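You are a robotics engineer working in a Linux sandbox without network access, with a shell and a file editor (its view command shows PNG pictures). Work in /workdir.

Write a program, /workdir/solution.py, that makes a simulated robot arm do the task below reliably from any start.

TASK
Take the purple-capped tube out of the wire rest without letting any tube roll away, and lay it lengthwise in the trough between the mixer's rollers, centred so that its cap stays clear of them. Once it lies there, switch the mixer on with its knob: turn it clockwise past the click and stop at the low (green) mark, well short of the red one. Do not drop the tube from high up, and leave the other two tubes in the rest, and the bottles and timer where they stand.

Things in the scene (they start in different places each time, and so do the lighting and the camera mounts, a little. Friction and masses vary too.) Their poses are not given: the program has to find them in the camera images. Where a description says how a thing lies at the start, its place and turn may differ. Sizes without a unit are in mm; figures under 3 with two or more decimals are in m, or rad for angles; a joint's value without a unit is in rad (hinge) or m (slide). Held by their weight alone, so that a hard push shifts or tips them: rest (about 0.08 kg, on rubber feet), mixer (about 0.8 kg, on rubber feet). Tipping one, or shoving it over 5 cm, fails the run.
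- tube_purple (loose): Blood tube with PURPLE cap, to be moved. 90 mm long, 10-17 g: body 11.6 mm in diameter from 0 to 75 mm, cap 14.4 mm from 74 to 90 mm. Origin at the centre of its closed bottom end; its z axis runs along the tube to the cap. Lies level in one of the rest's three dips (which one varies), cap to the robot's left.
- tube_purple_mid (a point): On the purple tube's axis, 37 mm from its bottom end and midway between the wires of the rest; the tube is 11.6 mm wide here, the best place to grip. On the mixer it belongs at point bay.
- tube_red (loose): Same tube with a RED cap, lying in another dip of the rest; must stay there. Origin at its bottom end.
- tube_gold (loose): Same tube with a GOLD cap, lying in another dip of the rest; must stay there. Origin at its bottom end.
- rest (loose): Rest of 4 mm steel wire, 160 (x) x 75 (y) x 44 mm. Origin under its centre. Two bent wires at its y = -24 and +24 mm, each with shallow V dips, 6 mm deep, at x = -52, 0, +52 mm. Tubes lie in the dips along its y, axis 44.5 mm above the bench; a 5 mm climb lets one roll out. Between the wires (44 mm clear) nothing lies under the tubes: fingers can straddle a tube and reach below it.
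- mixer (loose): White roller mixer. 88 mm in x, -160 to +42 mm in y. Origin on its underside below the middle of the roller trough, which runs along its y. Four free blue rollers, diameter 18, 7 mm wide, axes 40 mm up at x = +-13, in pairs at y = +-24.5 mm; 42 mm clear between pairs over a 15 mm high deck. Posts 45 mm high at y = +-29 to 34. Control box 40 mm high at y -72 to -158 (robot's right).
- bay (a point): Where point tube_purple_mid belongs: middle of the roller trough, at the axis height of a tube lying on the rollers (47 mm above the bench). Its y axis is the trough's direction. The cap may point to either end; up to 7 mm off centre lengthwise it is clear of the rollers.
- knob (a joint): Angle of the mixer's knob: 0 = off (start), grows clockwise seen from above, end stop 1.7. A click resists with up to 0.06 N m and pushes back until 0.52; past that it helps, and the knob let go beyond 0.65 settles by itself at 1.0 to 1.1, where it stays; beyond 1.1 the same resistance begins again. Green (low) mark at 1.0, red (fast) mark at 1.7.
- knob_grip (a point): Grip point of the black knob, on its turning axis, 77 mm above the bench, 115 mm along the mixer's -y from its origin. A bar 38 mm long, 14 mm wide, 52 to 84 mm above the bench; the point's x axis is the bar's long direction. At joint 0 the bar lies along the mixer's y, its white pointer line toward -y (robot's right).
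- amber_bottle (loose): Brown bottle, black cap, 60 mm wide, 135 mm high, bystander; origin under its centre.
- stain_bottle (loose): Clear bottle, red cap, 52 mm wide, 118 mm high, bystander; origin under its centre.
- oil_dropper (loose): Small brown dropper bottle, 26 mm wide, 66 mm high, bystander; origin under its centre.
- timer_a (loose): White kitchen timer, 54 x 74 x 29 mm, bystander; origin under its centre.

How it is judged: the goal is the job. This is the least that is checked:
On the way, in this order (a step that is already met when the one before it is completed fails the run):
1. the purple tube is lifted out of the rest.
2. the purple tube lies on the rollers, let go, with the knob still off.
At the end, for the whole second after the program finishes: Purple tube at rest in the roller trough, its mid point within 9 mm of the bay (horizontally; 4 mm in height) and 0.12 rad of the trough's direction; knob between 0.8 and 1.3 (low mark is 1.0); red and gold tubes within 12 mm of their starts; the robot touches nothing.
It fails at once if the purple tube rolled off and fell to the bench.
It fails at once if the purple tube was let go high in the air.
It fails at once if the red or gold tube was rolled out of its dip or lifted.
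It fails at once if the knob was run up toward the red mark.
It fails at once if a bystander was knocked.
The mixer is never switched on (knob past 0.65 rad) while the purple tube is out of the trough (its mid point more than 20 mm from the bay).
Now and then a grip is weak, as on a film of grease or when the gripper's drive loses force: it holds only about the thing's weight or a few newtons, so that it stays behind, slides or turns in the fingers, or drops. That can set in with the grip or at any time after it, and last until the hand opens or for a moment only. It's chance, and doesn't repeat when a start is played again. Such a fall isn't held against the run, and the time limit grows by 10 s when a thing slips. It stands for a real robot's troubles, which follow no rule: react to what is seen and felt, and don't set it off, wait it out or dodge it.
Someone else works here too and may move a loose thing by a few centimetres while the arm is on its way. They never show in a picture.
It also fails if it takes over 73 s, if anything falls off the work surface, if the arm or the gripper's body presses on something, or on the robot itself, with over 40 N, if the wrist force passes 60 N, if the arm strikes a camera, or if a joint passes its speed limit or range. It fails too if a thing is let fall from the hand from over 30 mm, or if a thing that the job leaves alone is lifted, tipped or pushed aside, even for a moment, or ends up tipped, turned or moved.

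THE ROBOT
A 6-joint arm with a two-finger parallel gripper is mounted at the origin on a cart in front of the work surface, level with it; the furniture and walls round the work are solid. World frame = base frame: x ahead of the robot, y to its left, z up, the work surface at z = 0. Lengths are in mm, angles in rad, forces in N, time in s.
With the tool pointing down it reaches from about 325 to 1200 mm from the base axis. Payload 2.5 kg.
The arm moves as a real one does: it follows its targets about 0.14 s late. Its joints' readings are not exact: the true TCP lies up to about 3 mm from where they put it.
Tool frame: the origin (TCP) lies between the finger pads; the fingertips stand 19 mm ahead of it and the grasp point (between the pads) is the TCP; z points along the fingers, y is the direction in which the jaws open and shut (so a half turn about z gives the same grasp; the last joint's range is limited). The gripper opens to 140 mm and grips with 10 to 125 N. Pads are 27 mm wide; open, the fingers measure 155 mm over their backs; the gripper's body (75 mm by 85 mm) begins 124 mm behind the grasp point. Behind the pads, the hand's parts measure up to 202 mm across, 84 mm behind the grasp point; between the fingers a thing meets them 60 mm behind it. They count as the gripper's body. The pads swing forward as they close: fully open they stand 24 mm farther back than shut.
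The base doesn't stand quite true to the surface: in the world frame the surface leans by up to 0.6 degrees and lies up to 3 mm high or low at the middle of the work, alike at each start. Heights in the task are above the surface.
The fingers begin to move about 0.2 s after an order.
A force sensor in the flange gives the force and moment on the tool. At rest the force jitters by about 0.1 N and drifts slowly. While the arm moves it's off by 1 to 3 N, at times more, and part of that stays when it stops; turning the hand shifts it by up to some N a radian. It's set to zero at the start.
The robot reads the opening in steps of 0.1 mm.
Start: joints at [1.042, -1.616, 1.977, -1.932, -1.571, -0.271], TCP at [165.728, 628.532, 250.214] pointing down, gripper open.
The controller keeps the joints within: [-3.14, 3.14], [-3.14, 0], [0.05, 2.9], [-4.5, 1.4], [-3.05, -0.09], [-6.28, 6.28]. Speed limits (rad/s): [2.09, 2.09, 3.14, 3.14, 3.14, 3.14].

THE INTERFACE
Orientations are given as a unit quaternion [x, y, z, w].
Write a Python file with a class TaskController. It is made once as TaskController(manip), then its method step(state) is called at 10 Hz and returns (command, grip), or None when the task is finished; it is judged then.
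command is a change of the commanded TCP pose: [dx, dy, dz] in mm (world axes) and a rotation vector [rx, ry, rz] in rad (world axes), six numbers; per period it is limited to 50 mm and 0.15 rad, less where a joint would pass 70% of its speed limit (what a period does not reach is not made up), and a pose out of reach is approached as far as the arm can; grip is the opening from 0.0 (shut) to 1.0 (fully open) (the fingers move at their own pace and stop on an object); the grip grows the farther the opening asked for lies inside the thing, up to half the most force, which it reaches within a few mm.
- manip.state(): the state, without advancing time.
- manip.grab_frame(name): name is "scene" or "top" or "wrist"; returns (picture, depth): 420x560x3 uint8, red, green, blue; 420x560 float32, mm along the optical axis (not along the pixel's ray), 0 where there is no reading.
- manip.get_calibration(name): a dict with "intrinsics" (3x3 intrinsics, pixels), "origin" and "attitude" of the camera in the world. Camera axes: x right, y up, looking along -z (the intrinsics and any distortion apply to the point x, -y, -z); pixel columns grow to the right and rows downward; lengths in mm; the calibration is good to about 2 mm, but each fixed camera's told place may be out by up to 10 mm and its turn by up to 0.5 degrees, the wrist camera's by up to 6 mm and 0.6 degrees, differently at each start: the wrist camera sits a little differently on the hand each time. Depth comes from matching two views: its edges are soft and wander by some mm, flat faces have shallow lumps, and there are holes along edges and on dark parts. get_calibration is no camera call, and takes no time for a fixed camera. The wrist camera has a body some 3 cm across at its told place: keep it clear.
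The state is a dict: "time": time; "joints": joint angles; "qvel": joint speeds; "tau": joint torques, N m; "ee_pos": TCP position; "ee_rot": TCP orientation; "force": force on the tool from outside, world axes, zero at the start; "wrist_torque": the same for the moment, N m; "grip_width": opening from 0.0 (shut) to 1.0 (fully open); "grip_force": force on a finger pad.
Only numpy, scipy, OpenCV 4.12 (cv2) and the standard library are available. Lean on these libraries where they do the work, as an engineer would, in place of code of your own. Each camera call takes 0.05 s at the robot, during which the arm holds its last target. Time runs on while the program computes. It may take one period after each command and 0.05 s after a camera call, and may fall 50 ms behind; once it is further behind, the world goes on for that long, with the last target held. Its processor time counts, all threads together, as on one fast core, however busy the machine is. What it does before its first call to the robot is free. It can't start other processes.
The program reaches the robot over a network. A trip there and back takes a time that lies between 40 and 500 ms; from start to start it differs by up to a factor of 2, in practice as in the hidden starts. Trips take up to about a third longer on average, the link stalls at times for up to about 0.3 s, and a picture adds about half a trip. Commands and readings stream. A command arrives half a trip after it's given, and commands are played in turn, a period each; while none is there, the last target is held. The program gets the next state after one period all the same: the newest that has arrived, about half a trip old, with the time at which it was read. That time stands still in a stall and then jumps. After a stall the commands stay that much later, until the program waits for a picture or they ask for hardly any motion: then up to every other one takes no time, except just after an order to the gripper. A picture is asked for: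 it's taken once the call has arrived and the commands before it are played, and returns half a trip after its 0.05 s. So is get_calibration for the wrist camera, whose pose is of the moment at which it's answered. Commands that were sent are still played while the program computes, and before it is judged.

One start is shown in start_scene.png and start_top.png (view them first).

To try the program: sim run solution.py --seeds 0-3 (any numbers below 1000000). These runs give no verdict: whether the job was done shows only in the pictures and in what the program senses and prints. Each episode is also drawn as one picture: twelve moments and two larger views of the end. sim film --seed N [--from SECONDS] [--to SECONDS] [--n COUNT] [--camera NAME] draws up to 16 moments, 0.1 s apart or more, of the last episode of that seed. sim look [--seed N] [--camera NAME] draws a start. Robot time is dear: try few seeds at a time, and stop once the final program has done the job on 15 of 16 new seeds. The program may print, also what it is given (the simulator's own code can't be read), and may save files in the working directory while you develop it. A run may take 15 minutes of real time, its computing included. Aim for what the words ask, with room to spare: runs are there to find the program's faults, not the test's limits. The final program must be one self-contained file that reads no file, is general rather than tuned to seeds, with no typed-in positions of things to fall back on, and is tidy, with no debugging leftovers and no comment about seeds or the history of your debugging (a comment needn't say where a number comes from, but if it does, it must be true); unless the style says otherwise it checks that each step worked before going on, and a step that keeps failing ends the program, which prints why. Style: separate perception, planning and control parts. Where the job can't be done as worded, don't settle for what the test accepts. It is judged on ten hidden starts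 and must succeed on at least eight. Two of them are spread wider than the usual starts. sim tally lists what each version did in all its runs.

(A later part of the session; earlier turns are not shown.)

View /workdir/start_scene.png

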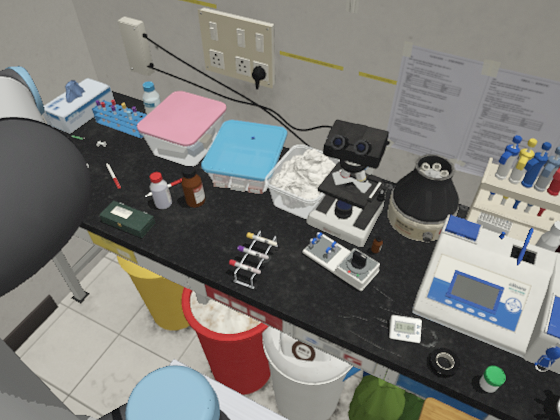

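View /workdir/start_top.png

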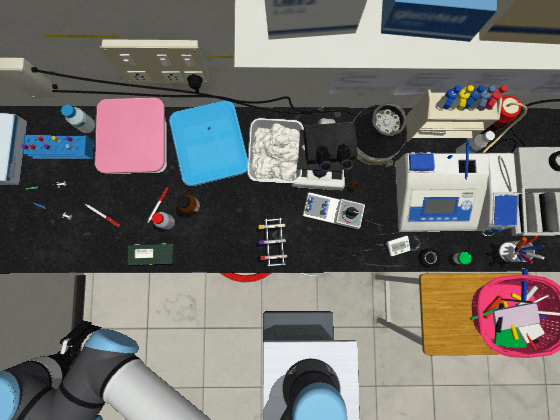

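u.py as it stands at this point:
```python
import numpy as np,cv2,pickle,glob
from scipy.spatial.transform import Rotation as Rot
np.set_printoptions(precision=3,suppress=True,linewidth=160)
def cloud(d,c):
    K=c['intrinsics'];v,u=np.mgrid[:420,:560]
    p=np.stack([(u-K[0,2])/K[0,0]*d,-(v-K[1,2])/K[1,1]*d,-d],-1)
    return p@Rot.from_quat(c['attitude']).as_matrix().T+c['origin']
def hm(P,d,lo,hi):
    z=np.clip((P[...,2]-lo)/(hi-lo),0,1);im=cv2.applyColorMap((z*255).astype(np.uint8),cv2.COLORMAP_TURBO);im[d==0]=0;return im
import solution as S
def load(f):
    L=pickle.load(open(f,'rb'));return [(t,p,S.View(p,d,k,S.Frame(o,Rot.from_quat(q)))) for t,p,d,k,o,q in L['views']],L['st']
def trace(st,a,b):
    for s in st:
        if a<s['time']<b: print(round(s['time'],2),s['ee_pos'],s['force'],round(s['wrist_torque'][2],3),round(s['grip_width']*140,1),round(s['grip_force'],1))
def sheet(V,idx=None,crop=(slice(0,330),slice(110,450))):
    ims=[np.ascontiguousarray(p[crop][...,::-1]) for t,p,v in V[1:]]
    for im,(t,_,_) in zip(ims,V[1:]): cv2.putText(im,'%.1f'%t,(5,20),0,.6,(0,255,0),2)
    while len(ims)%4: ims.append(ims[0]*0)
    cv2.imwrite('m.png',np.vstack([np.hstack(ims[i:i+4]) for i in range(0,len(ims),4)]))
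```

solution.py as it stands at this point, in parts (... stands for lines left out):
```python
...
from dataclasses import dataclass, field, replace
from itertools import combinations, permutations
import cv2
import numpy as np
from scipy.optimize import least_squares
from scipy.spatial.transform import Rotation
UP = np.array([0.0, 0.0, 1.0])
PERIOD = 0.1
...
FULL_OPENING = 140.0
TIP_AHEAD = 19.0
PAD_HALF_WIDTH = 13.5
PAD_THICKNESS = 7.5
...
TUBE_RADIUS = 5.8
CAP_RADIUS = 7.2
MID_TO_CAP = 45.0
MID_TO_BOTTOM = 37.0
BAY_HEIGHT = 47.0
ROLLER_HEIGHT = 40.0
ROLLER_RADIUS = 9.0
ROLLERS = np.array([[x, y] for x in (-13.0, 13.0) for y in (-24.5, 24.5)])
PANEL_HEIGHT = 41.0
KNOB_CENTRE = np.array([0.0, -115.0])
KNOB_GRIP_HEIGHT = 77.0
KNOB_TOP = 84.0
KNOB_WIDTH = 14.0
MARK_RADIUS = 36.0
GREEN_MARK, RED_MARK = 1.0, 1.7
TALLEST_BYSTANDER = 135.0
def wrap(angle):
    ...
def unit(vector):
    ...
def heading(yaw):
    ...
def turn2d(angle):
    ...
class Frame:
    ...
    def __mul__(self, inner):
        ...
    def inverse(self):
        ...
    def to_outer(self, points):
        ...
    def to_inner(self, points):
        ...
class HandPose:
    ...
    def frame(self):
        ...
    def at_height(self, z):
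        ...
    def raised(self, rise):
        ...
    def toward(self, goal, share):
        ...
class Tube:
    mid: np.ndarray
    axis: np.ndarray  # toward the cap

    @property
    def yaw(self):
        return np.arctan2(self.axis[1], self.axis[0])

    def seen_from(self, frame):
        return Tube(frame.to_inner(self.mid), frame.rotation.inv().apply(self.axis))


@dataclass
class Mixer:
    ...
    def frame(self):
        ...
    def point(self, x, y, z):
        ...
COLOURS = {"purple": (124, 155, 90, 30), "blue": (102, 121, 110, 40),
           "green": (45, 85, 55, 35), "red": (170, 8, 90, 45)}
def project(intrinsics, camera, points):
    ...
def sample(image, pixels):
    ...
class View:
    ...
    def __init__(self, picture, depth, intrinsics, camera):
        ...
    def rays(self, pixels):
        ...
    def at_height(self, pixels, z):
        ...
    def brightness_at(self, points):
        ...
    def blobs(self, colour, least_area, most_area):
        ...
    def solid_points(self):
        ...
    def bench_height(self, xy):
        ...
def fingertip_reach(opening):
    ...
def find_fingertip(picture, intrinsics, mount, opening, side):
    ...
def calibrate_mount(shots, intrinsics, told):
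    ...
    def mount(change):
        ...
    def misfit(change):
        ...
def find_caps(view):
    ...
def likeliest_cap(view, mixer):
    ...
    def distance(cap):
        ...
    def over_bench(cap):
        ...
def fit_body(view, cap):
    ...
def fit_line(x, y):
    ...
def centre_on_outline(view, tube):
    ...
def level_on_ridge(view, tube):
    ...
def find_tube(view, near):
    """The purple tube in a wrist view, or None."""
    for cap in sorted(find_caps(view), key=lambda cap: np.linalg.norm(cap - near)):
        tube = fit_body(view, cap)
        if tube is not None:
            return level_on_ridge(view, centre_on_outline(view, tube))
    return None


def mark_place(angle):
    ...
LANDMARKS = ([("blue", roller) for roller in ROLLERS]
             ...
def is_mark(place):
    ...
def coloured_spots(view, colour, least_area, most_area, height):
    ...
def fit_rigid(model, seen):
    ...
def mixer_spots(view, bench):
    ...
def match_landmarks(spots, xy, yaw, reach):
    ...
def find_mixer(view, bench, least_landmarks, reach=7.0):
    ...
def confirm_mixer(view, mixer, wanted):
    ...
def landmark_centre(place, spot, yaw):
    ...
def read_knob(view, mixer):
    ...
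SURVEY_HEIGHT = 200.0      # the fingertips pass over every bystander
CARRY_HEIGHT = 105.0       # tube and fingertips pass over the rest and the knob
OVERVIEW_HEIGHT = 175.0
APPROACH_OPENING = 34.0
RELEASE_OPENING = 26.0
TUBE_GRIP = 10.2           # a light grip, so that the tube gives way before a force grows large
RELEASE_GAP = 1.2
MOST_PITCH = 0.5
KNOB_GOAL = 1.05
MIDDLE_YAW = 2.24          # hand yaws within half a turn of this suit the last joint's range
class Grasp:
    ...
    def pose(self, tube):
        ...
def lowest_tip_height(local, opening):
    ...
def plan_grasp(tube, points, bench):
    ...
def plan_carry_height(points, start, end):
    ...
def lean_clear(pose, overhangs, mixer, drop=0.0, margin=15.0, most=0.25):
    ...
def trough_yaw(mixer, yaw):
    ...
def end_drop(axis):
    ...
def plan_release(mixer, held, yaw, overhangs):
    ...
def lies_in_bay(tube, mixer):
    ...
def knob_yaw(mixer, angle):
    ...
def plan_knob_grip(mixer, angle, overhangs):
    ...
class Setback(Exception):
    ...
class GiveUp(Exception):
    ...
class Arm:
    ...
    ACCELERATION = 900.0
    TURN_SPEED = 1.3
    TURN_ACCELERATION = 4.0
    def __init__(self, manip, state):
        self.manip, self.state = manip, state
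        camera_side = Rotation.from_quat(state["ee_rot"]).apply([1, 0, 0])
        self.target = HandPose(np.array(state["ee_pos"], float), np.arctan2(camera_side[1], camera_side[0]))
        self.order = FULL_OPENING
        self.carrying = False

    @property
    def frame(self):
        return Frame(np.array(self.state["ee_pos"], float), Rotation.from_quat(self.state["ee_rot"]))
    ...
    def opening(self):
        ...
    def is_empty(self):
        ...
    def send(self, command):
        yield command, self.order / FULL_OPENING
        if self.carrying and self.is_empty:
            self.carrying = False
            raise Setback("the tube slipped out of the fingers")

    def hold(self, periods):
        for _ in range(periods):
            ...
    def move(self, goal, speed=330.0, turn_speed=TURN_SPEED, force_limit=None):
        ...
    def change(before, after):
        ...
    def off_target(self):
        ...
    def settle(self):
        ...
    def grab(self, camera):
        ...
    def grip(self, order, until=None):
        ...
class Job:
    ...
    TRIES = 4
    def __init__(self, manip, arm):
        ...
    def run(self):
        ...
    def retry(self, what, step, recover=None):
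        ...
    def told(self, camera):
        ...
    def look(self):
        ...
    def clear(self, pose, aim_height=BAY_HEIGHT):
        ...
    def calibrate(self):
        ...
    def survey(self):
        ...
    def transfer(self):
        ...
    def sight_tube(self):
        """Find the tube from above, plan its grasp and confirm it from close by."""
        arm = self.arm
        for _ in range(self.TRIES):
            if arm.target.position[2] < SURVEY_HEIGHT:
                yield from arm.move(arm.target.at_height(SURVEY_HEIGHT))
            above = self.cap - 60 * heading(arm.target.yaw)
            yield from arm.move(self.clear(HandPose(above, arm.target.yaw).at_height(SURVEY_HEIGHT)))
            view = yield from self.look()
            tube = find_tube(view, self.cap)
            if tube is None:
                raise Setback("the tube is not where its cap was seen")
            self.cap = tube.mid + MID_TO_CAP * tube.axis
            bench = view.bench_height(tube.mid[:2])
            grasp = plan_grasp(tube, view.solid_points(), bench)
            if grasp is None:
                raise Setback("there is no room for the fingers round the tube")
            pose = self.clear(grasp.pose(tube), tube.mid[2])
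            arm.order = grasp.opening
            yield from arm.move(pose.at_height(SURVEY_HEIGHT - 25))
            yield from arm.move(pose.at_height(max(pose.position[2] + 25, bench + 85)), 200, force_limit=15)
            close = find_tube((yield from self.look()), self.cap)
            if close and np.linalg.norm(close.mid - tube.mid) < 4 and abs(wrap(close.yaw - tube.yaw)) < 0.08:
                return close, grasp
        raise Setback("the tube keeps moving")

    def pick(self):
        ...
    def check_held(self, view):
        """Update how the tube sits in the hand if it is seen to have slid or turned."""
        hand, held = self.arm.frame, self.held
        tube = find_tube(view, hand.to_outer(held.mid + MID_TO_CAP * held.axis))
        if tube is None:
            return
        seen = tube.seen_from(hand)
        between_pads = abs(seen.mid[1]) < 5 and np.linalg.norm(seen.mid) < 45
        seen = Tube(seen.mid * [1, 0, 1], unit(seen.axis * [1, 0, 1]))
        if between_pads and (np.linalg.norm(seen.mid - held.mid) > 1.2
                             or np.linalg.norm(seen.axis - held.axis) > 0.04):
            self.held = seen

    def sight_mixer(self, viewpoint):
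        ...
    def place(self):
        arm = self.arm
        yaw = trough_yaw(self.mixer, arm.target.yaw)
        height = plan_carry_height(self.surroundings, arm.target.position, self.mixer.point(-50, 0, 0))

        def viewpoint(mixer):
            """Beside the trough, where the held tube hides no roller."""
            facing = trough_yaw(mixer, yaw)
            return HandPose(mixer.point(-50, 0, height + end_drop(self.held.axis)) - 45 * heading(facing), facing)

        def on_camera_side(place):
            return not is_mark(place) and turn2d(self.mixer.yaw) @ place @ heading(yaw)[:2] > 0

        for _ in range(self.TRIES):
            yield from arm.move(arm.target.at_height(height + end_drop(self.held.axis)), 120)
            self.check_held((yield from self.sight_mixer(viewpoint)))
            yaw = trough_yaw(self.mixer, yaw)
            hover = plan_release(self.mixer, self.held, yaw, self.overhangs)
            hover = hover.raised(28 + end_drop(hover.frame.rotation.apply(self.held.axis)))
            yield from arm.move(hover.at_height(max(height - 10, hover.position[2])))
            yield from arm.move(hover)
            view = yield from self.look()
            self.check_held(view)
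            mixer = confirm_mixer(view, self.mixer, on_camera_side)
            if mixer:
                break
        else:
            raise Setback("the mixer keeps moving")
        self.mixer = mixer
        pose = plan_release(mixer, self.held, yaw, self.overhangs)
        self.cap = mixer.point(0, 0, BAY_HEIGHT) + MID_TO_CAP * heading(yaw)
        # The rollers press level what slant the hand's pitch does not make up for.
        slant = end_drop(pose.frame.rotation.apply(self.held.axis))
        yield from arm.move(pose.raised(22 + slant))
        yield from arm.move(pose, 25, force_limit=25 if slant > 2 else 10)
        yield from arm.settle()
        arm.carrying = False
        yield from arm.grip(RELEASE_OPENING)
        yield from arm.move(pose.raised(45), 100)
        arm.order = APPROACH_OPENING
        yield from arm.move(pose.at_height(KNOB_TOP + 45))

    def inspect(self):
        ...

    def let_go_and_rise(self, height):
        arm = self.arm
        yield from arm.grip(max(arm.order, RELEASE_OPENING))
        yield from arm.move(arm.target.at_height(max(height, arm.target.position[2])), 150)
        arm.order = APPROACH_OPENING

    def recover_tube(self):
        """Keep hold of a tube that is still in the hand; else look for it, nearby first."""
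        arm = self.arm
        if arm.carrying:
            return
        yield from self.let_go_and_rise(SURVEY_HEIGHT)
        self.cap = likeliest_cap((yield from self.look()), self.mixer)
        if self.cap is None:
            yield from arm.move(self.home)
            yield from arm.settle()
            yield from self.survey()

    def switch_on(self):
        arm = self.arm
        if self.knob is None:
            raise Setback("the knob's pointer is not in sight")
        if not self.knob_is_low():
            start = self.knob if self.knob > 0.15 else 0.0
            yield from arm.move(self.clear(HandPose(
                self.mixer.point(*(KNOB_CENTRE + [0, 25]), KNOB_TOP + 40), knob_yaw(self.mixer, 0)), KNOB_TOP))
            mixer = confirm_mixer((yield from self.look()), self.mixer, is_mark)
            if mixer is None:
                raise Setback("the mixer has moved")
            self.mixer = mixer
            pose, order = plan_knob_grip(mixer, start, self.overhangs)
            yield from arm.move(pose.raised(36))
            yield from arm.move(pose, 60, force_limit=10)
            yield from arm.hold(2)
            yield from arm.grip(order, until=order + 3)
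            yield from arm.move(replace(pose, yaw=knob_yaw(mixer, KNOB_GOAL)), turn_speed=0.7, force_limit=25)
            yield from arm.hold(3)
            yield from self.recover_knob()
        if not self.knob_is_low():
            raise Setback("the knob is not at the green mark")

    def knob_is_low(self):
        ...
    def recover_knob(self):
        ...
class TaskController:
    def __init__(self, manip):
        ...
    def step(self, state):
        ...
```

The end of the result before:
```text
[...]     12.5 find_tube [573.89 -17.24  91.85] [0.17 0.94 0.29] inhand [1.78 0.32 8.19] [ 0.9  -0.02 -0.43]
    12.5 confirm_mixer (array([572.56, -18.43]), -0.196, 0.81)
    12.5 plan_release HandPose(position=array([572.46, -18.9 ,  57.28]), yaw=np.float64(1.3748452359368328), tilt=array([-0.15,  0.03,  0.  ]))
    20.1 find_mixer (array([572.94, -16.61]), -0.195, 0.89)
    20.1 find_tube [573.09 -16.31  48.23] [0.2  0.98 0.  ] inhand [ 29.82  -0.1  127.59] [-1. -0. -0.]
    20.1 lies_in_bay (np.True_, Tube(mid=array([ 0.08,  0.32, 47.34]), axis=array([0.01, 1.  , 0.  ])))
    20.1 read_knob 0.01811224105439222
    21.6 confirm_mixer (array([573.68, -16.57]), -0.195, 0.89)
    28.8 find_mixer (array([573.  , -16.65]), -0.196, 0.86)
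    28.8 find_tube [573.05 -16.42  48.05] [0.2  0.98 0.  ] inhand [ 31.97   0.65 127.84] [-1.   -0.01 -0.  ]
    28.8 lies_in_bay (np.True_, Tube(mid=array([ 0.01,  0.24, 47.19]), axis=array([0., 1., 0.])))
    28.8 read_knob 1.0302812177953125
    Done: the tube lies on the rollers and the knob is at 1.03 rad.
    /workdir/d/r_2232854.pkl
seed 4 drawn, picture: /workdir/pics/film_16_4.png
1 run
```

```bash
cd /workdir; python3 -c "
from u import *
V,st=load('d/r_2232210.pkl');trace(st,8.4,10.4);print();trace(st,16,19)
V2,st=load('d/r_2232197.pkl');print();trace(st,8,9.8)
a=[p for t,p,v in V if 18<t<30][:3];b=[p for t,p,v in V2 if 17<t<30][:3]
cv2.imwrite('m.png',np.vstack([np.hstack(a),np.hstack(b)])[...,::-1])"
```

View /workdir/m.png

```text
8.49 [571.133 260.147  43.514] [-0.773  0.092 -0.569] 0.005 34.0 0.0
8.59 [571.21  260.16   43.192] [-0.606  0.232 -0.467] 0.004 34.0 0.0
8.68 [571.237 260.166  43.14 ] [-0.821  0.575 -0.279] -0.0 34.0 0.0
8.77 [571.241 260.171  43.126] [-0.663  0.234 -0.316] 0.006 20.0 0.0
8.89 [571.286 260.178  43.158] [-0.505  0.504 -0.193] 0.007 10.7 13.5
8.99 [571.286 260.178  43.161] [-0.57   0.577 -0.072] 0.002 10.7 13.5
9.09 [571.296 260.174  43.166] [-0.761  0.264 -0.016] 0.013 10.7 13.5
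9.19 [571.274 260.172  43.152] [-0.657  0.156 -0.211] 0.004 11.5 0.9
9.28 [571.17  260.153  43.331] [-0.775  0.189 -0.898] 0.005 11.5 0.5
9.39 [571.048 260.121  46.413] [-1.241 -0.284 -1.849] 0.01 11.5 0.5
9.49 [571.077 260.131  54.303] [-0.545 -0.239 -0.311] 0.003 11.5 0.4
9.59 [571.241 260.161  64.526] [-1.259 -0.293  0.195] 0.01 11.4 0.0
9.69 [571.309 260.173  75.234] [-0.735 -0.692  0.087] 0.009 10.2 0.0
9.78 [571.332 260.186  85.122] [-1.092  0.475 -0.429] 0.004 10.2 0.0
9.89 [571.434 260.208  96.327] [-0.118 -0.24   0.296] 0.009 10.2 0.0
9.98 [571.524 260.23  102.343] [-0.603 -0.496 -0.586] 0.001 10.2 0.0
10.09 [571.432 260.209 104.739] [-0.596  0.425 -0.504] 0.005 10.2 0.0
10.19 [571.339 260.186 105.13 ] [-0.603  0.376 -0.683] 0.002 25.7 0.0
10.29 [571.267 260.172 105.179] [-0.463 -0.03  -0.739] 0.007 26.0 0.0

16.03 [571.128 260.355  43.505] [-0.937 -0.12  -0.428] 0.004 34.0 0.0
16.13 [571.204 260.369  43.228] [-0.459 -0.047 -0.11 ] 0.002 34.0 0.0
16.22 [571.222 260.376  43.18 ] [-0.827  0.017  0.075] 0.006 34.0 0.0
16.33 [571.238 260.38   43.175] [-0.635 -0.047  0.027] 0.006 12.1 0.0
16.43 [571.273 260.385  43.202] [-0.988  0.219  0.462] 0.013 10.7 13.5
16.52 [571.273 260.388  43.2  ] [-0.586 -0.004  0.193] 0.002 10.7 13.5
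16.61 [571.273 260.389  43.202] [-0.542  0.215  0.211] 0.01 10.7 13.5
16.73 [571.273 260.387  43.199] [-0.743 -0.025 -0.038] 0.005 10.7 13.5
16.82 [571.155 260.365  43.471] [-0.522 -0.01  -1.243] 0.005 10.7 13.4
16.93 [571.017 260.333  46.456] [-0.958  1.501 -1.294] 0.002 10.7 13.4
17.03 [571.076 260.337  55.184] [-0.556  0.503  0.011] 0.001 10.7 13.4
17.13 [571.237 260.379  65.533] [-0.449  0.493 -1.596] -0.0 10.7 13.4
17.23 [571.292 260.391  76.281] [-0.223 -0.561 -1.672] 0.008 10.7 13.5
17.32 [571.314 260.394  86.201] [-0.096 -0.757 -1.303] 0.007 10.7 13.4
17.43 [571.414 260.417  96.546] [-1.239 -0.386 -0.371] 0.008 10.7 13.5
17.53 [571.453 259.955 103.239] [-0.765  0.259 -0.541] 0.004 10.7 13.5
17.63 [570.836 256.244 105.067] [-0.141  1.205 -0.419] 0.011 10.7 13.5
17.73 [569.312 245.989 105.385] [ 0.739  2.325 -0.472] 0.009 10.7 13.5
17.83 [566.877 227.89  105.484] [-1.287  3.773 -0.552] 0.002 10.7 13.5
17.93 [563.454 202.459 105.533] [-0.415  1.639 -0.988] 0.002 10.7 13.5
18.03 [559.464 173.61  105.553] [-0.365 -0.509  0.837] -0.001 10.7 13.5
18.12 [555.639 146.314 105.559] [-1.427 -0.698 -0.372] 0.002 15.9 0.0
18.23 [551.035 113.829 105.547] [1.046 0.189 0.034] 0.006 16.1 0.0
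18.33 [546.797  83.806 105.54 ] [-0.742  2.947  1.385] 0.005 16.1 0.0
18.42 [543.244  58.789 105.524] [-2.43   1.474  0.327] 0.006 16.1 0.0
18.53 [538.306  23.754 105.532] [1.339 1.221 0.166] 0.008 10.2 0.0
18.63 [534.027  -6.254 105.499] [-0.598  0.377  0.422] 0.0 10.2 0.0
18.71 [530.839 -28.715 105.497] [-0.817  1.174 -2.543] 0.006 10.2 0.0
18.83 [526.018 -61.882 105.505] [-0.886 -3.849  0.244] -0.001 10.2 0.0
18.93 [524.406 -71.172 105.477] [-0.296 -0.825  0.003] 0.004 10.2 0.0

8.08 [530.981 359.269  42.971] [-0.952 -1.236  0.266] -0.017 34.0 0.0
8.19 [531.032 359.296  42.816] [-1.004 -1.018  0.359] -0.018 34.0 0.0
8.28 [531.051 359.302  42.799] [-1.162 -0.732  0.347] -0.017 29.9 0.0
8.38 [531.067 359.313  42.802] [-0.967 -0.565  0.691] -0.021 10.8 12.5
8.48 [531.092 359.316  42.822] [-1.152 -0.943  0.685] -0.015 10.7 13.4
8.58 [531.099 359.32   42.825] [-0.736 -0.834  0.746] -0.019 10.7 13.4
8.68 [531.098 359.321  42.825] [-0.776 -0.817  0.568] -0.021 11.1 7.7
8.78 [530.94  359.258  43.862] [-0.568 -0.925 -0.021] -0.019 11.5 0.6
8.88 [530.815 359.205  48.89 ] [-1.131 -0.681 -0.286] -0.01 11.5 0.6
8.98 [530.963 359.263  58.228] [-1.738 -1.414  0.053] -0.01 11.5 0.5
9.07 [531.081 359.306  67.95 ] [-1.196 -1.403  0.209] -0.004 10.4 0.0
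9.18 [531.121 359.327  79.697] [-1.186 -0.829  0.381] -0.008 10.2 0.0
9.28 [531.136 359.332  90.581] [-1.946 -1.271 -0.248] -0.017 10.2 0.0
9.38 [531.405 359.446  98.651] [-1.242 -0.475  0.525] -0.022 10.2 0.0
9.48 [531.262 359.387 100.852] [-1.536 -1.19  -0.054] -0.016 16.2 0.0
9.58 [531.149 359.343 101.247] [-1.549 -1.178 -0.179] -0.01 26.0 0.0
9.68 [531.067 359.312 101.289] [-1.068 -1.27  -0.201] -0.014 26.0 0.0
9.78 [531.061 359.303 101.301] [-1.345 -1.047 -0.286] -0.01 26.0 0.0
```

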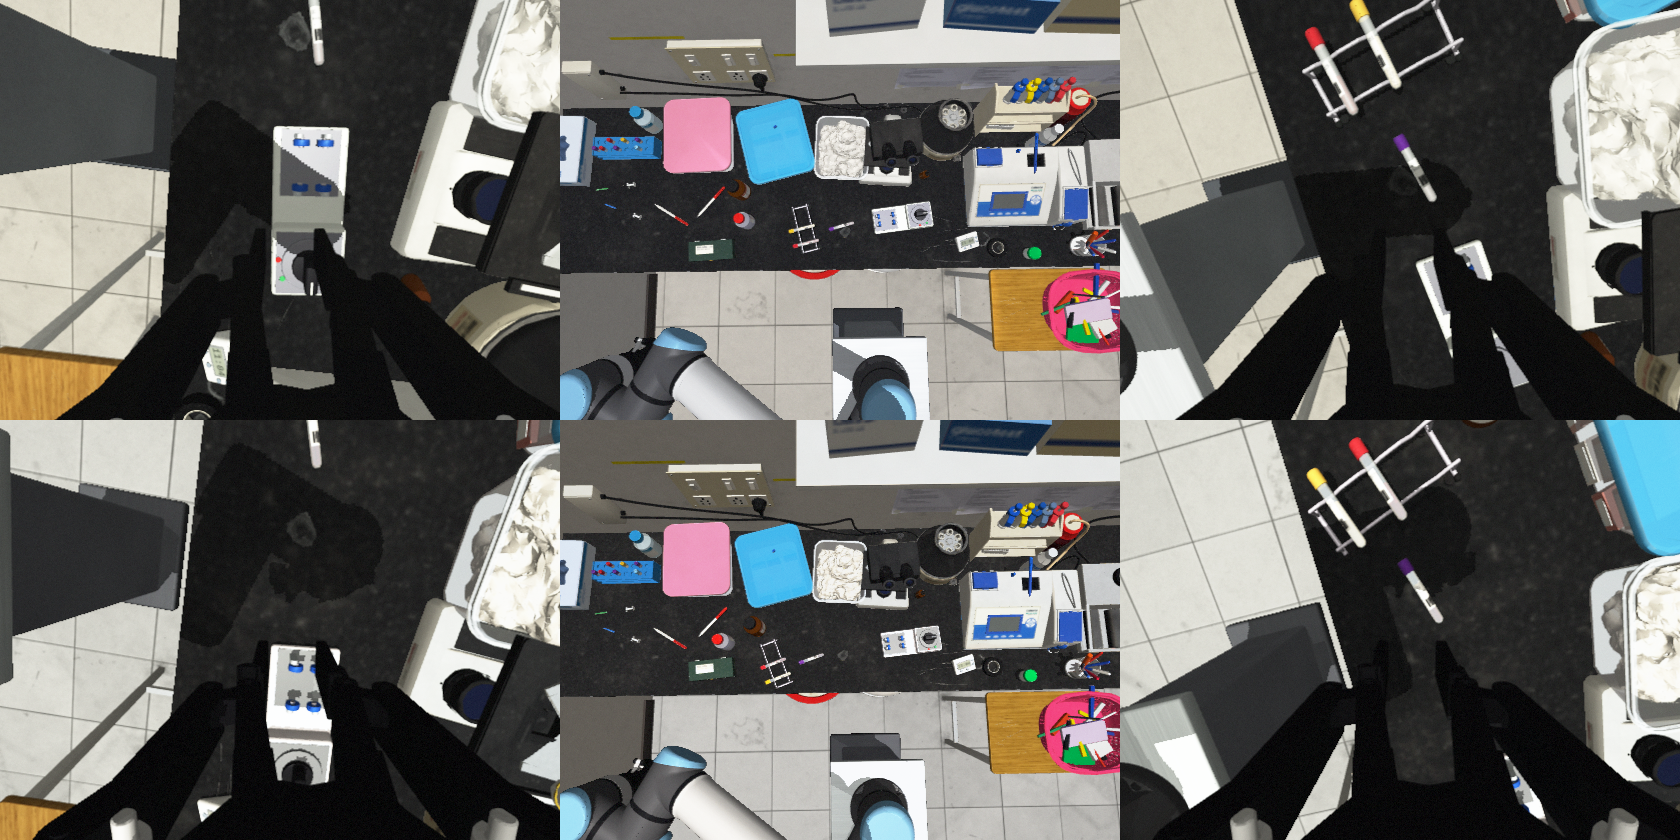

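```bash
cd /workdir; python3 - <<'E'
s=open('solution.py').read()
def rep(a,b):
    global s
    assert s.count(a)==1,a
    s=s.replace(a,b)
def between(a,b,new):
    global s
    i=s.index(a);j=s.index(b,i);s=s[:i]+new+s[j:]
rep('''        self.carrying = False

    @property
    def frame''','''        self.carrying = False
        self.last_felt = None  # where the pads last pressed on the carried tube

    @property
    def frame''')
rep('''        if self.carrying and self.is_empty:
            self.carrying = False
            raise Setback("the tube slipped out of the fingers")
''','''        if self.carrying and self.is_empty:
            self.carrying = False
            raise Setback("the tube slipped out of the fingers")
        if self.carrying and self.state["grip_force"] > 0.2:
            self.last_felt = self.frame.origin
''')
between("    def recover_tube","    def switch_on",'''    def recover_tube(self):
        """Keep hold of a tube that is still in the hand; else work out where to look for it."""
        arm = self.arm
        if arm.carrying:
            return
        yield from self.let_go_and_rise(SURVEY_HEIGHT)
        if arm.last_felt is not None:
            self.cap, arm.last_felt = arm.last_felt + MID_TO_CAP * heading(arm.target.yaw), None
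        elif self.cap is None:
            yield from arm.move(self.home)
            yield from arm.settle()
            yield from self.survey()

''')
between("            if tube is None:\n                raise Setback(\"the tube is not where","            bench = view.bench",'''            if tube is None:
                self.cap = None
                raise Setback("the tube is not where it was expected")
            expected, self.cap = self.cap, tube.cap
            if np.hypot(*(self.cap - expected)[:2]) > 60:
                continue
''')
rep("        self.cap = mixer.point(0, 0, BAY_HEIGHT) + MID_TO_CAP * heading(yaw)\n","")
rep("hand.to_outer(held.mid + MID_TO_CAP * held.axis)","hand.to_outer(held.cap)")
rep('''    def seen_from(''','''    @property
    def cap(self):
        return self.mid + MID_TO_CAP * self.axis

    def seen_from(''')
rep('''    """The purple tube in a wrist view, or None."""
    for cap in sorted(find_caps(view), key=lambda cap: np.linalg.norm(cap - near)):
''','''    """The purple tube in a wrist view with its cap nearest a point, or None."""
    caps = [cap for cap in find_caps(view) if np.linalg.norm(cap - near) < 300]
    for cap in sorted(caps, key=lambda cap: np.linalg.norm(cap - near)):
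''')
rep("    TRIES = 4","    TRIES = 5")
open('solution.py','w').write(s)
E
cat solution.py
```

```text
"""Lay the purple-capped tube on the roller mixer and switch the mixer to low.

Parts: perception (pictures -> poses), planning (poses -> hand poses), control
(hand poses -> streamed commands) and the job that strings them together.
Lengths are in mm, angles in rad, forces in N.
"""
from dataclasses import dataclass, field, replace
from itertools import combinations, permutations

import cv2
import numpy as np
from scipy.optimize import least_squares
from scipy.spatial.transform import Rotation

UP = np.array([0.0, 0.0, 1.0])
PERIOD = 0.1

# Gripper
FULL_OPENING = 140.0
TIP_AHEAD = 19.0
PAD_HALF_WIDTH = 13.5
PAD_THICKNESS = 7.5

# Things
TUBE_RADIUS = 5.8
CAP_RADIUS = 7.2
MID_TO_CAP = 45.0
MID_TO_BOTTOM = 37.0
BAY_HEIGHT = 47.0
ROLLER_HEIGHT = 40.0
ROLLER_RADIUS = 9.0
ROLLERS = np.array([[x, y] for x in (-13.0, 13.0) for y in (-24.5, 24.5)])
PANEL_HEIGHT = 41.0
KNOB_CENTRE = np.array([0.0, -115.0])
KNOB_GRIP_HEIGHT = 77.0
KNOB_TOP = 84.0
KNOB_WIDTH = 14.0
MARK_RADIUS = 36.0
GREEN_MARK, RED_MARK = 1.0, 1.7
TALLEST_BYSTANDER = 135.0


def wrap(angle):
    return (angle + np.pi) % (2 * np.pi) - np.pi


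def unit(vector):
    return vector / np.linalg.norm(vector, axis=-1, keepdims=True)


def heading(yaw):
    return np.array([np.cos(yaw), np.sin(yaw), 0.0])


def turn2d(angle):
    return np.array([[np.cos(angle), -np.sin(angle)], [np.sin(angle), np.cos(angle)]])


@dataclass
class Frame:
    """A rigid pose."""
    origin: np.ndarray
    rotation: Rotation

    def __mul__(self, inner):
        return Frame(self.to_outer(inner.origin), self.rotation * inner.rotation)

    def inverse(self):
        return Frame(self.to_inner(np.zeros(3)), self.rotation.inv())

    def to_outer(self, points):
        return points @ self.rotation.as_matrix().T + self.origin

    def to_inner(self, points):
        return (points - self.origin) @ self.rotation.as_matrix()


@dataclass
class HandPose:
    """The hand pointing down with its camera side toward yaw, then tilted (a world rotation vector)."""
    position: np.ndarray
    yaw: float
    tilt: np.ndarray = field(default_factory=lambda: np.zeros(3))

    @property
    def frame(self):
        upright = Rotation.from_euler("xz", [np.pi, self.yaw])
        return Frame(self.position, Rotation.from_rotvec(self.tilt) * upright)

    def at_height(self, z):
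        return replace(self, position=np.r_[self.position[:2], z])

    def raised(self, rise):
        return self.at_height(self.position[2] + rise)

    def toward(self, goal, share):
        return HandPose(self.position + share * (goal.position - self.position),
                        self.yaw + share * (goal.yaw - self.yaw),
                        self.tilt + share * (goal.tilt - self.tilt))


@dataclass
class Tube:
    mid: np.ndarray
    axis: np.ndarray  # toward the cap

    @property
    def yaw(self):
        return np.arctan2(self.axis[1], self.axis[0])

    @property
    def cap(self):
        return self.mid + MID_TO_CAP * self.axis

    def seen_from(self, frame):
        return Tube(frame.to_inner(self.mid), frame.rotation.inv().apply(self.axis))


@dataclass
class Mixer:
    xy: np.ndarray
    yaw: float
    bench: float

    @property
    def frame(self):
        return Frame(np.r_[self.xy, self.bench], Rotation.from_euler("z", self.yaw))

    def point(self, x, y, z):
        return self.frame.to_outer(np.array([x, y, z], float))


# ------------------------------------------------------------------ perception

# Lowest hue, highest hue (OpenCV's 0-180), least saturation, least value
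COLOURS = {"purple": (124, 155, 90, 30), "blue": (102, 121, 110, 40),
           "green": (45, 85, 55, 35), "red": (170, 8, 90, 45)}


def project(intrinsics, camera, points):
    local = camera.to_inner(points) * [1, -1, -1]
    return (local / local[..., 2:] @ intrinsics.T)[..., :2]


def sample(image, pixels):
    pixels = pixels.astype(np.float32)
    return cv2.remap(image, pixels[..., 0], pixels[..., 1], cv2.INTER_LINEAR,
                     borderMode=cv2.BORDER_REPLICATE)


class View:
    """A picture with its depth, placed in the world."""

    def __init__(self, picture, depth, intrinsics, camera):
        self.depth, self.intrinsics, self.camera = depth, intrinsics, camera
        self.hsv = cv2.cvtColor(picture, cv2.COLOR_RGB2HSV)
        self.value = self.hsv[..., 2].astype(np.float32)
        rows, cols = np.indices(depth.shape)
        self.cloud = camera.origin + self.rays(np.stack([cols, rows], -1)) * depth[..., None]
        self.points = self.cloud[depth > 0]

    def rays(self, pixels):
        """World directions of pixels, scaled to unit depth."""
        xy = (pixels - self.intrinsics[:2, 2]) / self.intrinsics[0, 0]
        local = np.stack([xy[..., 0], -xy[..., 1], -np.ones(xy.shape[:-1])], -1)
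        return local @ self.camera.rotation.as_matrix().T

    def at_height(self, pixels, z):
        rays = self.rays(pixels)
        return self.camera.origin + rays * ((z - self.camera.origin[2]) / rays[..., 2:])

    def brightness_at(self, points):
        return sample(self.value, project(self.intrinsics, self.camera, points))

    def blobs(self, colour, least_area, most_area):
        """Patches of a colour with an area in a range (mm^2), as (pixels, depth)."""
        low, high, saturation, value = COLOURS[colour]
        mask = (((self.hsv[..., 0].astype(int) - low) % 180 <= (high - low) % 180)
                & (self.hsv[..., 1] >= saturation) & (self.hsv[..., 2] >= value))
        count, labels, stats, _ = cv2.connectedComponentsWithStats(mask.astype(np.uint8))
        found = []
        for label in range(1, count):
            left, top, width, height, area = stats[label]
            if area < 2:
                continue
            rows, cols = np.nonzero(labels[top:top + height, left:left + width] == label)
            depths = self.depth[rows + top, cols + left]
            if not depths.any():
                continue
            depth = np.median(depths[depths > 0])
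            if least_area <= area * (depth / self.intrinsics[0, 0]) ** 2 <= most_area:
                found.append((np.c_[cols + left, rows + top].astype(float), depth))
        return found

    def solid_points(self):
        """The wrist view's points without the hand and the stray readings along steep edges."""
        seen = self.depth > 0
        hand = cv2.dilate((seen & (self.depth < 240)).astype(np.uint8), np.ones((13, 13)))
        step = (cv2.dilate(self.depth, np.ones((3, 3)))
                - cv2.erode(np.where(seen, self.depth, np.inf), np.ones((3, 3))))
        return self.cloud[seen & (hand == 0) & (step < 30)]

    def bench_height(self, xy):
        """Height of the bench at a place, from a plane fitted round it."""
        points = self.points[::7]
        points = points[(np.abs(points[:, 2]) < 14) & (np.hypot(*(points[:, :2] - xy).T) < 170)]
        if len(points) < 100:
            return 0.0
        design = np.c_[points[:, :2] - xy, np.ones(len(points))]
        plane = np.array([0, 0, np.median(points[:, 2])])
        for band in (4.0, 2.5, 2.0):
            close = np.abs(points[:, 2] - design @ plane) < band
            plane = np.linalg.lstsq(design[close], points[close, 2], rcond=None)[0]
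        return plane[2]


def fingertip_reach(opening):
    """How far the fingertips stand ahead of the TCP: the pads swing on 100 mm links."""
    shut = -4.9
    return TIP_AHEAD + np.sqrt(100 ** 2 - (shut + opening / 2) ** 2) - np.sqrt(100 ** 2 - shut ** 2)


def find_fingertip(picture, intrinsics, mount, opening, side):
    """A pad's inner front corner, as (tool point, pixel), from its dark outline."""
    corner = np.array([PAD_HALF_WIDTH, side * opening / 2, fingertip_reach(opening)])
    back = corner + [0, side * PAD_THICKNESS, 0]
    outline = project(intrinsics, mount,
                      np.array([corner - [22, 0, 0], corner, back, back - [0, 0, 25]]))
    grey = np.log(picture.max(axis=2).astype(np.float32) + 25)
    steps = np.arange(-16, 16.1, 0.25)
    shifts = np.stack(np.meshgrid(steps, steps), -1)
    contrast = []
    for start, end in zip(outline, outline[1:]):
        outward = unit(end - start) @ turn2d(np.pi / 2)
        outward *= np.sign(outward @ (start - outline.mean(axis=0)))
        contrast.append(np.mean(
            [sample(grey, shifts + point + 0.8 * outward) - sample(grey, shifts + point - 0.8 * outward)
             for point in np.linspace(start, end, 14)[2:-2]], axis=0))
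    best = np.unravel_index(np.argmax(np.prod(np.clip(contrast, 0, None), axis=0)), shifts.shape[:2])
    if min(edge[best] for edge in contrast) < 0.1:
        return None
    return corner, outline[1] + shifts[best]


def calibrate_mount(shots, intrinsics, told):
    """The wrist camera's pose on the hand, from (picture, opening) shots of the fingers."""
    tips = [find_fingertip(picture, intrinsics, told, opening, side)
            for picture, opening in shots for side in (-1, 1)]
    tips = [tip for tip in tips if tip is not None]
    if len(tips) < 3:
        return None
    corners, pixels = map(np.array, zip(*tips))

    def mount(change):
        return Frame(told.origin + change[:3], Rotation.from_rotvec(change[3:]) * told.rotation)

    def misfit(change):
        error = project(intrinsics, mount(change), corners) - pixels
        return np.r_[error.ravel() / 0.4, change[:3] / 3.0, change[3:] / 0.005]

    fit = least_squares(misfit, np.zeros(6), loss="soft_l1", x_scale=[1, 1, 1, .005, .005, .005])
    return mount(fit.x) if np.abs(fit.fun[:pixels.size]).max() < 6 else None


def find_caps(view):
    """Centres of the purple patches that could be the tube's cap."""
    caps = []
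    for pixels, depth in view.blobs("purple", 40, 450):
        hull = cv2.moments(cv2.convexHull(pixels.astype(np.float32)))
        if hull["m00"] > 0:
            centre = np.array([hull["m10"], hull["m01"]]) / hull["m00"]
            ray = view.rays(centre)
            caps.append(view.camera.origin + ray * depth + unit(ray) * 0.9 * CAP_RADIUS)
    return caps


def likeliest_cap(view, mixer):
    """The purple cap low over the black bench nearest the mixer, or None. Other purple things lie far off."""
    def distance(cap):
        return np.hypot(*(cap[:2] - mixer.xy))

    def over_bench(cap):
        around = (view.depth > 0) & (np.abs(view.cloud[..., :2] - cap[:2]).max(axis=-1) < 80)
        bench = (np.abs(view.cloud[around, 2]) < 25) & (view.value[around] < 110)
        return -25 < cap[2] < 100 and bench.mean() > 0.15

    return min((cap for cap in find_caps(view) if distance(cap) < 680 and over_bench(cap)),
               key=distance, default=None)


def fit_body(view, cap):
    """The tube whose pale body runs from a cap, fitted to the depth, or None."""
    points = view.cloud[(view.depth > 0) & (view.value > 70)]
    points = points[np.abs(points - cap).max(axis=1) < 90]
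    spokes = points + unit(points - view.camera.origin) * 0.9 * TUBE_RADIUS - cap
    length = np.linalg.norm(spokes, axis=1)
    keep = (length > 10) & (length < 80)
    spokes, length = spokes[keep], length[keep]
    if (length > 25).sum() < 30:
        return None
    sight = unit(cap - view.camera.origin)
    trials = unit(spokes[length > 25])
    trials = trials[::len(trials) // 500 + 1]
    voters = spokes[::len(spokes) // 2500 + 1]
    sideways = unit(np.cross(trials, sight))
    across = np.abs(voters @ sideways.T)
    level = (np.abs(voters @ np.cross(trials, sideways).T) < 3.5) & (voters @ trials.T > 0)
    votes = (level & (across < 5)).sum(axis=0) - (level & (across > 10) & (across < 15)).sum(axis=0)
    body = trials[np.argmax(votes)]
    for _ in range(3):
        along = spokes @ body
        offset = spokes - np.outer(along, body)
        side = unit(np.cross(body, sight))
        on = (along > 0) & (np.abs(offset @ side) < 8) & (np.abs(offset @ np.cross(body, side)) < 3.5)
        if on.sum() < 30 or np.ptp(along[on]) < 15:
            return None
        body = unit(along[on] @ spokes[on])
    return Tube(cap + body * MID_TO_CAP, -body)


def fit_line(x, y):
    return least_squares(lambda line: np.polyval(line, x) - y, [0, 0], loss="soft_l1", f_scale=0.3).x


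def centre_on_outline(view, tube):
    """Sharpen a tube's sideways place and its heading where its edges stand out."""
    side = unit(np.cross(tube.axis, tube.mid - view.camera.origin))
    along, across = np.arange(-30.0, 35), np.arange(-11, 11.1, 0.25)
    strip = view.brightness_at(tube.mid + along[:, None, None] * tube.axis + across[:, None] * side)
    slope = cv2.GaussianBlur(np.gradient(strip, axis=1), (7, 1), 0)
    rise, fall = across[slope.argmax(axis=1)], across[slope.argmin(axis=1)]
    clear = (np.abs(fall - rise - 2 * TUBE_RADIUS) < 1.5) & (slope.max(axis=1) > 5) & (slope.min(axis=1) < -5)
    if clear.sum() < 15 or np.ptp(along[clear]) < 30:
        return tube
    skew, shift = fit_line(along[clear], (rise + fall)[clear] / 2)
    return Tube(tube.mid + shift * side, unit(tube.axis + skew * side))


def level_on_ridge(view, tube):
    """Sharpen a tube's height and slope on the depth along its ridge, away from the soft edges."""
    side = unit(np.cross(tube.axis, tube.mid - view.camera.origin))
    normal = np.cross(tube.axis, side)
    along, across, height = ((view.points - tube.mid) @ np.array([tube.axis, side, normal]).T).T
    height = height - np.where(along > MID_TO_CAP - 8, CAP_RADIUS, TUBE_RADIUS)
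    ridge = (np.abs(across) < 2) & (np.abs(height) < 3.5) & (along > 6 - MID_TO_BOTTOM) & (along < MID_TO_CAP + 3)
    if ridge.sum() < 20 or np.ptp(along[ridge]) < 25:
        return tube
    slope, lift = fit_line(along[ridge], height[ridge])
    return Tube(tube.mid + lift * normal, unit(tube.axis + slope * normal))


def find_tube(view, near):
    """The purple tube in a wrist view with its cap nearest a point, or None."""
    caps = [cap for cap in find_caps(view) if np.linalg.norm(cap - near) < 300]
    for cap in sorted(caps, key=lambda cap: np.linalg.norm(cap - near)):
        tube = fit_body(view, cap)
        if tube is not None:
            return level_on_ridge(view, centre_on_outline(view, tube))
    return None


def mark_place(angle):
    return KNOB_CENTRE + turn2d(-angle) @ [0, -MARK_RADIUS]


LANDMARKS = ([("blue", roller) for roller in ROLLERS]
             + [("green", mark_place(GREEN_MARK)), ("red", mark_place(RED_MARK))])


def is_mark(place):
    return place[1] < ROLLERS[:, 1].min()


def coloured_spots(view, colour, least_area, most_area, height):
    """Patches of a colour at about a height, each as its pixels' world xy."""
    spots = []
    for pixels, depth in view.blobs(colour, least_area, most_area):
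        seen = view.camera.origin + view.rays(pixels.mean(axis=0)) * depth
        if abs(seen[2] - height) < 30:
            spots.append(view.at_height(pixels, height)[:, :2])
    return spots


def fit_rigid(model, seen):
    a, b = model - model.mean(axis=0), seen - seen.mean(axis=0)
    yaw = np.arctan2(np.sum(a[:, 0] * b[:, 1] - a[:, 1] * b[:, 0]), np.sum(a * b))
< truncated lines 387-651 >
....TURN_ACCELERATION)
        ramp = min(push / cruise, np.sqrt(push))
        periods = int(np.ceil((max(cruise, ramp) + ramp) / PERIOD))
        ticks = np.arange(periods) + 0.5
        pace = np.minimum(np.minimum(ticks, periods - ticks) * PERIOD, max(ramp, 1e-6))
        for share in np.cumsum(pace) / pace.sum():
            before, self.target = self.target, start.toward(goal, share)
            yield from self.send(self.change(before.frame, self.target.frame))
            if force_limit and np.linalg.norm(self.state["force"] - force) > force_limit:
                raise Setback("the hand met something")

    @staticmethod
    def change(before, after):
        return np.r_[after.origin - before.origin, (after.rotation * before.rotation.inv()).as_rotvec()]

    def off_target(self):
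        error = self.change(self.frame, self.target.frame)
        return np.linalg.norm(error[:3]) > 0.6 or np.linalg.norm(error[3:]) > 0.004

    def settle(self):
        """Wait until the readings show the target, making up once for commands that were cut short."""
        for waited in range(45):
            if not self.off_target():
                return
            if waited == 20:
                yield from self.send(self.change(self.frame, self.target.frame))
            yield from self.hold(1)
        raise Setback("the arm did not reach its target")

    def grab(self, camera):
        """A picture and its depth, taken with the arm at rest on its target."""
        yield from self.hold(3)
        shot = self.manip.grab_frame(camera)
        self.state = self.manip.state()
        if self.off_target():
            yield from self.settle()
            shot = self.manip.grab_frame(camera)
            self.state = self.manip.state()
        return shot

    def grip(self, order, until=None):
        """Order an opening and wait until the fingers stand still at or short of it."""
        self.order, until = order, order if until is None else until
        closing = order < self.opening
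        for _ in range(30):
            time, opening = self.state["time"], self.opening
            yield from self.hold(1)
            arrived = self.opening < until + 1 if closing else self.opening > until - 1
            if arrived and self.state["time"] > time and abs(self.opening - opening) < 0.25:
                return
        raise Setback(f"the fingers stopped at {self.opening:.1f} mm")


# ------------------------------------------------------------------------- job

class Job:
    """The steps of the task, each checked before the next."""

    TRIES = 5

    def __init__(self, manip, arm):
        self.manip, self.arm = manip, arm
        self.home = arm.target
        self.intrinsics = self.mount = None
        self.surroundings = self.overhangs = None
        self.mixer = self.cap = self.held = None
        self.knob = 0.0

    def run(self):
        yield from self.retry("calibrating the wrist camera", self.calibrate)
        yield from self.retry("finding the mixer and the tube", self.survey)
        yield from self.retry("laying the tube on the rollers", self.transfer, self.recover_tube)
        yield from self.retry("switching the mixer on", self.switch_on, self.recover_knob)
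        print(f"Done: the tube lies on the rollers and the knob is at {self.knob:.2f} rad.")

    def retry(self, what, step, recover=None):
        for attempt in range(self.TRIES):
            try:
                if attempt and recover:
                    yield from recover()
                return (yield from step())
            except Setback as setback:
                print(f"{self.arm.state['time']:.1f} s, {what}: {setback}")
        raise GiveUp(f"{what} failed {self.TRIES} times")

    def told(self, camera):
        told = self.manip.get_calibration(camera)
        return told["intrinsics"], Frame(np.array(told["origin"], float), Rotation.from_quat(told["attitude"]))

    def look(self):
        picture, depth = yield from self.arm.grab("wrist")
        return View(picture, depth, self.intrinsics, self.arm.frame * self.mount)

    def clear(self, pose, aim_height=BAY_HEIGHT):
        return lean_clear(pose, self.overhangs, self.mixer, pose.position[2] - aim_height)

    def calibrate(self):
        arm, shots = self.arm, []
        self.intrinsics, camera = self.told("wrist")
        for opening in (FULL_OPENING, APPROACH_OPENING):
            if abs(arm.opening - opening) > 0.5:
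                yield from arm.grip(opening)
            shots.append((self.manip.grab_frame("wrist")[0], arm.opening))
        self.mount = calibrate_mount(shots, self.intrinsics, arm.frame.inverse() * camera)
        if self.mount is None:
            yield from arm.move(replace(arm.target, yaw=arm.target.yaw + 0.4))
            yield from arm.settle()
            raise Setback("the fingertips do not stand out")

    def survey(self):
        """Rough places from the fixed cameras, with the arm out of their way."""
        for camera in ("top", "scene"):
            view = View(*self.manip.grab_frame(camera), *self.told(camera))
            mixer = find_mixer(view, 0.0, 4) or self.mixer
            if mixer is None:
                continue
            self.mixer = mixer
            if self.surroundings is None:
                self.surroundings = view.points[np.abs(view.points[:, :2] - mixer.xy).max(axis=1) < 600]
                x, _, z = self.surroundings.T
                self.overhangs = self.surroundings[(x > mixer.xy[0]) & (z > 170) & (z < 600)]
            self.cap = likeliest_cap(view, mixer)
            if self.cap is not None:
                return
        yield from self.arm.hold(1)
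        raise Setback("no mixer in sight" if self.mixer is None else "no purple cap in sight")

    def transfer(self):
        if not self.arm.carrying:
            yield from self.pick()
        yield from self.place()
        yield from self.inspect()

    def sight_tube(self):
        """Find the tube from above, plan its grasp and confirm it from close by."""
        arm = self.arm
        for _ in range(self.TRIES):
            if arm.target.position[2] < SURVEY_HEIGHT:
                yield from arm.move(arm.target.at_height(SURVEY_HEIGHT))
            above = self.cap - 60 * heading(arm.target.yaw)
            yield from arm.move(self.clear(HandPose(above, arm.target.yaw).at_height(SURVEY_HEIGHT)))
            view = yield from self.look()
            tube = find_tube(view, self.cap)
            if tube is None:
                self.cap = None
                raise Setback("the tube is not where it was expected")
            expected, self.cap = self.cap, tube.cap
            if np.hypot(*(self.cap - expected)[:2]) > 60:
                continue
            bench = view.bench_height(tube.mid[:2])
            grasp = plan_grasp(tube, view.solid_points(), bench)
            if grasp is None:
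                raise Setback("there is no room for the fingers round the tube")
            pose = self.clear(grasp.pose(tube), tube.mid[2])
            arm.order = grasp.opening
            yield from arm.move(pose.at_height(SURVEY_HEIGHT - 25))
            yield from arm.move(pose.at_height(max(pose.position[2] + 25, bench + 85)), 200, force_limit=15)
            close = find_tube((yield from self.look()), self.cap)
            if close and np.linalg.norm(close.mid - tube.mid) < 4 and abs(wrap(close.yaw - tube.yaw)) < 0.08:
                return close, grasp
        raise Setback("the tube keeps moving")

    def pick(self):
        arm = self.arm
        tube, grasp = yield from self.sight_tube()
        pose = self.clear(grasp.pose(tube), tube.mid[2])
        pose.yaw = arm.target.yaw + wrap(pose.yaw - arm.target.yaw)
        yield from arm.move(pose.at_height(arm.target.position[2] - 3))
        yield from arm.move(pose, 50, force_limit=10)
        yield from arm.hold(2)
        for _ in range(self.TRIES):
            yield from arm.grip(TUBE_GRIP, until=2 * CAP_RADIUS)
            if arm.is_empty:
                raise Setback("the fingers shut on nothing")
            if arm.state["grip_force"] > 6:
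                break
            yield from arm.grip(grasp.opening)
        else:
            raise Setback("the fingers do not press on the tube")
        arm.carrying = True
        self.held = tube.seen_from(pose.frame)

    def check_held(self, view):
        """Update how the tube sits in the hand if it is seen to have slid or turned."""
        hand, held = self.arm.frame, self.held
        tube = find_tube(view, hand.to_outer(held.cap))
        if tube is None:
            return
        seen = tube.seen_from(hand)
        between_pads = abs(seen.mid[1]) < 5 and np.linalg.norm(seen.mid) < 45
        seen = Tube(seen.mid * [1, 0, 1], unit(seen.axis * [1, 0, 1]))
        if between_pads and (np.linalg.norm(seen.mid - held.mid) > 1.2
                             or np.linalg.norm(seen.axis - held.axis) > 0.04):
            self.held = seen

    def sight_mixer(self, viewpoint):
        """Measure the mixer from a viewpoint (a function of its pose), following it if it has moved."""
        rise = 0.0
        for _ in range(self.TRIES):
            if rise:
                yield from self.arm.move(self.arm.target.raised(40))
            pose = viewpoint(self.mixer).raised(rise)
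            yield from self.arm.move(self.clear(pose))
            view = yield from self.look()
            mixer = find_mixer(view, view.bench_height(self.mixer.xy), 3)
            if mixer is None:
                rise += 50
                continue
            shift = mixer.frame.to_inner(viewpoint(mixer).position) - mixer.frame.to_inner(pose.position)
            self.mixer, rise = mixer, 0.0
            if abs(shift[0]) < 14 and abs(shift[1]) < 20:
                return view
        raise Setback("the mixer is not in sight")

    def place(self):
        arm = self.arm
        yaw = trough_yaw(self.mixer, arm.target.yaw)
        height = plan_carry_height(self.surroundings, arm.target.position, self.mixer.point(-50, 0, 0))

        def viewpoint(mixer):
            """Beside the trough, where the held tube hides no roller."""
            facing = trough_yaw(mixer, yaw)
            return HandPose(mixer.point(-50, 0, height + end_drop(self.held.axis)) - 45 * heading(facing), facing)

        def on_camera_side(place):
            return not is_mark(place) and turn2d(self.mixer.yaw) @ place @ heading(yaw)[:2] > 0

        for _ in range(self.TRIES):
            yield from arm.move(arm.target.at_height(height + end_drop(self.held.axis)), 120)
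            self.check_held((yield from self.sight_mixer(viewpoint)))
            yaw = trough_yaw(self.mixer, yaw)
            hover = plan_release(self.mixer, self.held, yaw, self.overhangs)
            hover = hover.raised(28 + end_drop(hover.frame.rotation.apply(self.held.axis)))
            yield from arm.move(hover.at_height(max(height - 10, hover.position[2])))
            yield from arm.move(hover)
            view = yield from self.look()
            self.check_held(view)
            mixer = confirm_mixer(view, self.mixer, on_camera_side)
            if mixer:
                break
        else:
            raise Setback("the mixer keeps moving")
        self.mixer = mixer
        pose = plan_release(mixer, self.held, yaw, self.overhangs)
        # The rollers press level what slant the hand's pitch does not make up for.
        slant = end_drop(pose.frame.rotation.apply(self.held.axis))
        yield from arm.move(pose.raised(22 + slant))
        yield from arm.move(pose, 25, force_limit=25 if slant > 2 else 10)
        yield from arm.settle()
        arm.carrying = False
        yield from arm.grip(RELEASE_OPENING)
        yield from arm.move(pose.raised(45), 100)
        arm.order = APPROACH_OPENING
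        yield from arm.move(pose.at_height(KNOB_TOP + 45))

    def inspect(self):
        """From where the whole mixer shows, check the tube and read the knob."""
        view = yield from self.sight_mixer(
            lambda mixer: HandPose(mixer.point(0, 32, OVERVIEW_HEIGHT), knob_yaw(mixer, 0)))
        tube = find_tube(view, self.mixer.point(0, 0, BAY_HEIGHT))
        if tube is None or not lies_in_bay(tube, self.mixer):
            raise Setback("the tube does not lie in the bay")
        self.knob = read_knob(view, self.mixer)

    def let_go_and_rise(self, height):
        arm = self.arm
        yield from arm.grip(max(arm.order, RELEASE_OPENING))
        yield from arm.move(arm.target.at_height(max(height, arm.target.position[2])), 150)
        arm.order = APPROACH_OPENING

    def recover_tube(self):
        """Keep hold of a tube that is still in the hand; else work out where to look for it."""
        arm = self.arm
        if arm.carrying:
            return
        yield from self.let_go_and_rise(SURVEY_HEIGHT)
        if arm.last_felt is not None:
            self.cap, arm.last_felt = arm.last_felt + MID_TO_CAP * heading(arm.target.yaw), None
        elif self.cap is None:
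            yield from arm.move(self.home)
            yield from arm.settle()
            yield from self.survey()

    def switch_on(self):
        arm = self.arm
        if self.knob is None:
            raise Setback("the knob's pointer is not in sight")
        if not self.knob_is_low():
            start = self.knob if self.knob > 0.15 else 0.0
            yield from arm.move(self.clear(HandPose(
                self.mixer.point(*(KNOB_CENTRE + [0, 25]), KNOB_TOP + 40), knob_yaw(self.mixer, 0)), KNOB_TOP))
            mixer = confirm_mixer((yield from self.look()), self.mixer, is_mark)
            if mixer is None:
                raise Setback("the mixer has moved")
            self.mixer = mixer
            pose, order = plan_knob_grip(mixer, start, self.overhangs)
            yield from arm.move(pose.raised(36))
            yield from arm.move(pose, 60, force_limit=10)
            yield from arm.hold(2)
            yield from arm.grip(order, until=order + 3)
            yield from arm.move(replace(pose, yaw=knob_yaw(mixer, KNOB_GOAL)), turn_speed=0.7, force_limit=25)
            yield from arm.hold(3)
            yield from self.recover_knob()
        if not self.knob_is_low():
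            raise Setback("the knob is not at the green mark")

    def knob_is_low(self):
        return self.knob is not None and 0.9 < self.knob < 1.2

    def recover_knob(self):
        yield from self.let_go_and_rise(KNOB_TOP + 45)
        yield from self.inspect()


class TaskController:
    def __init__(self, manip):
        self.manip = manip
        self.arm = self.steps = None

    def step(self, state):
        if self.arm is None:
            self.arm = Arm(self.manip, state)
            self.steps = Job(self.manip, self.arm).run()
        self.arm.state = state
        try:
            return next(self.steps, None)
        except GiveUp as reason:
            print(f"Stopped: {reason}.")
            return None
```

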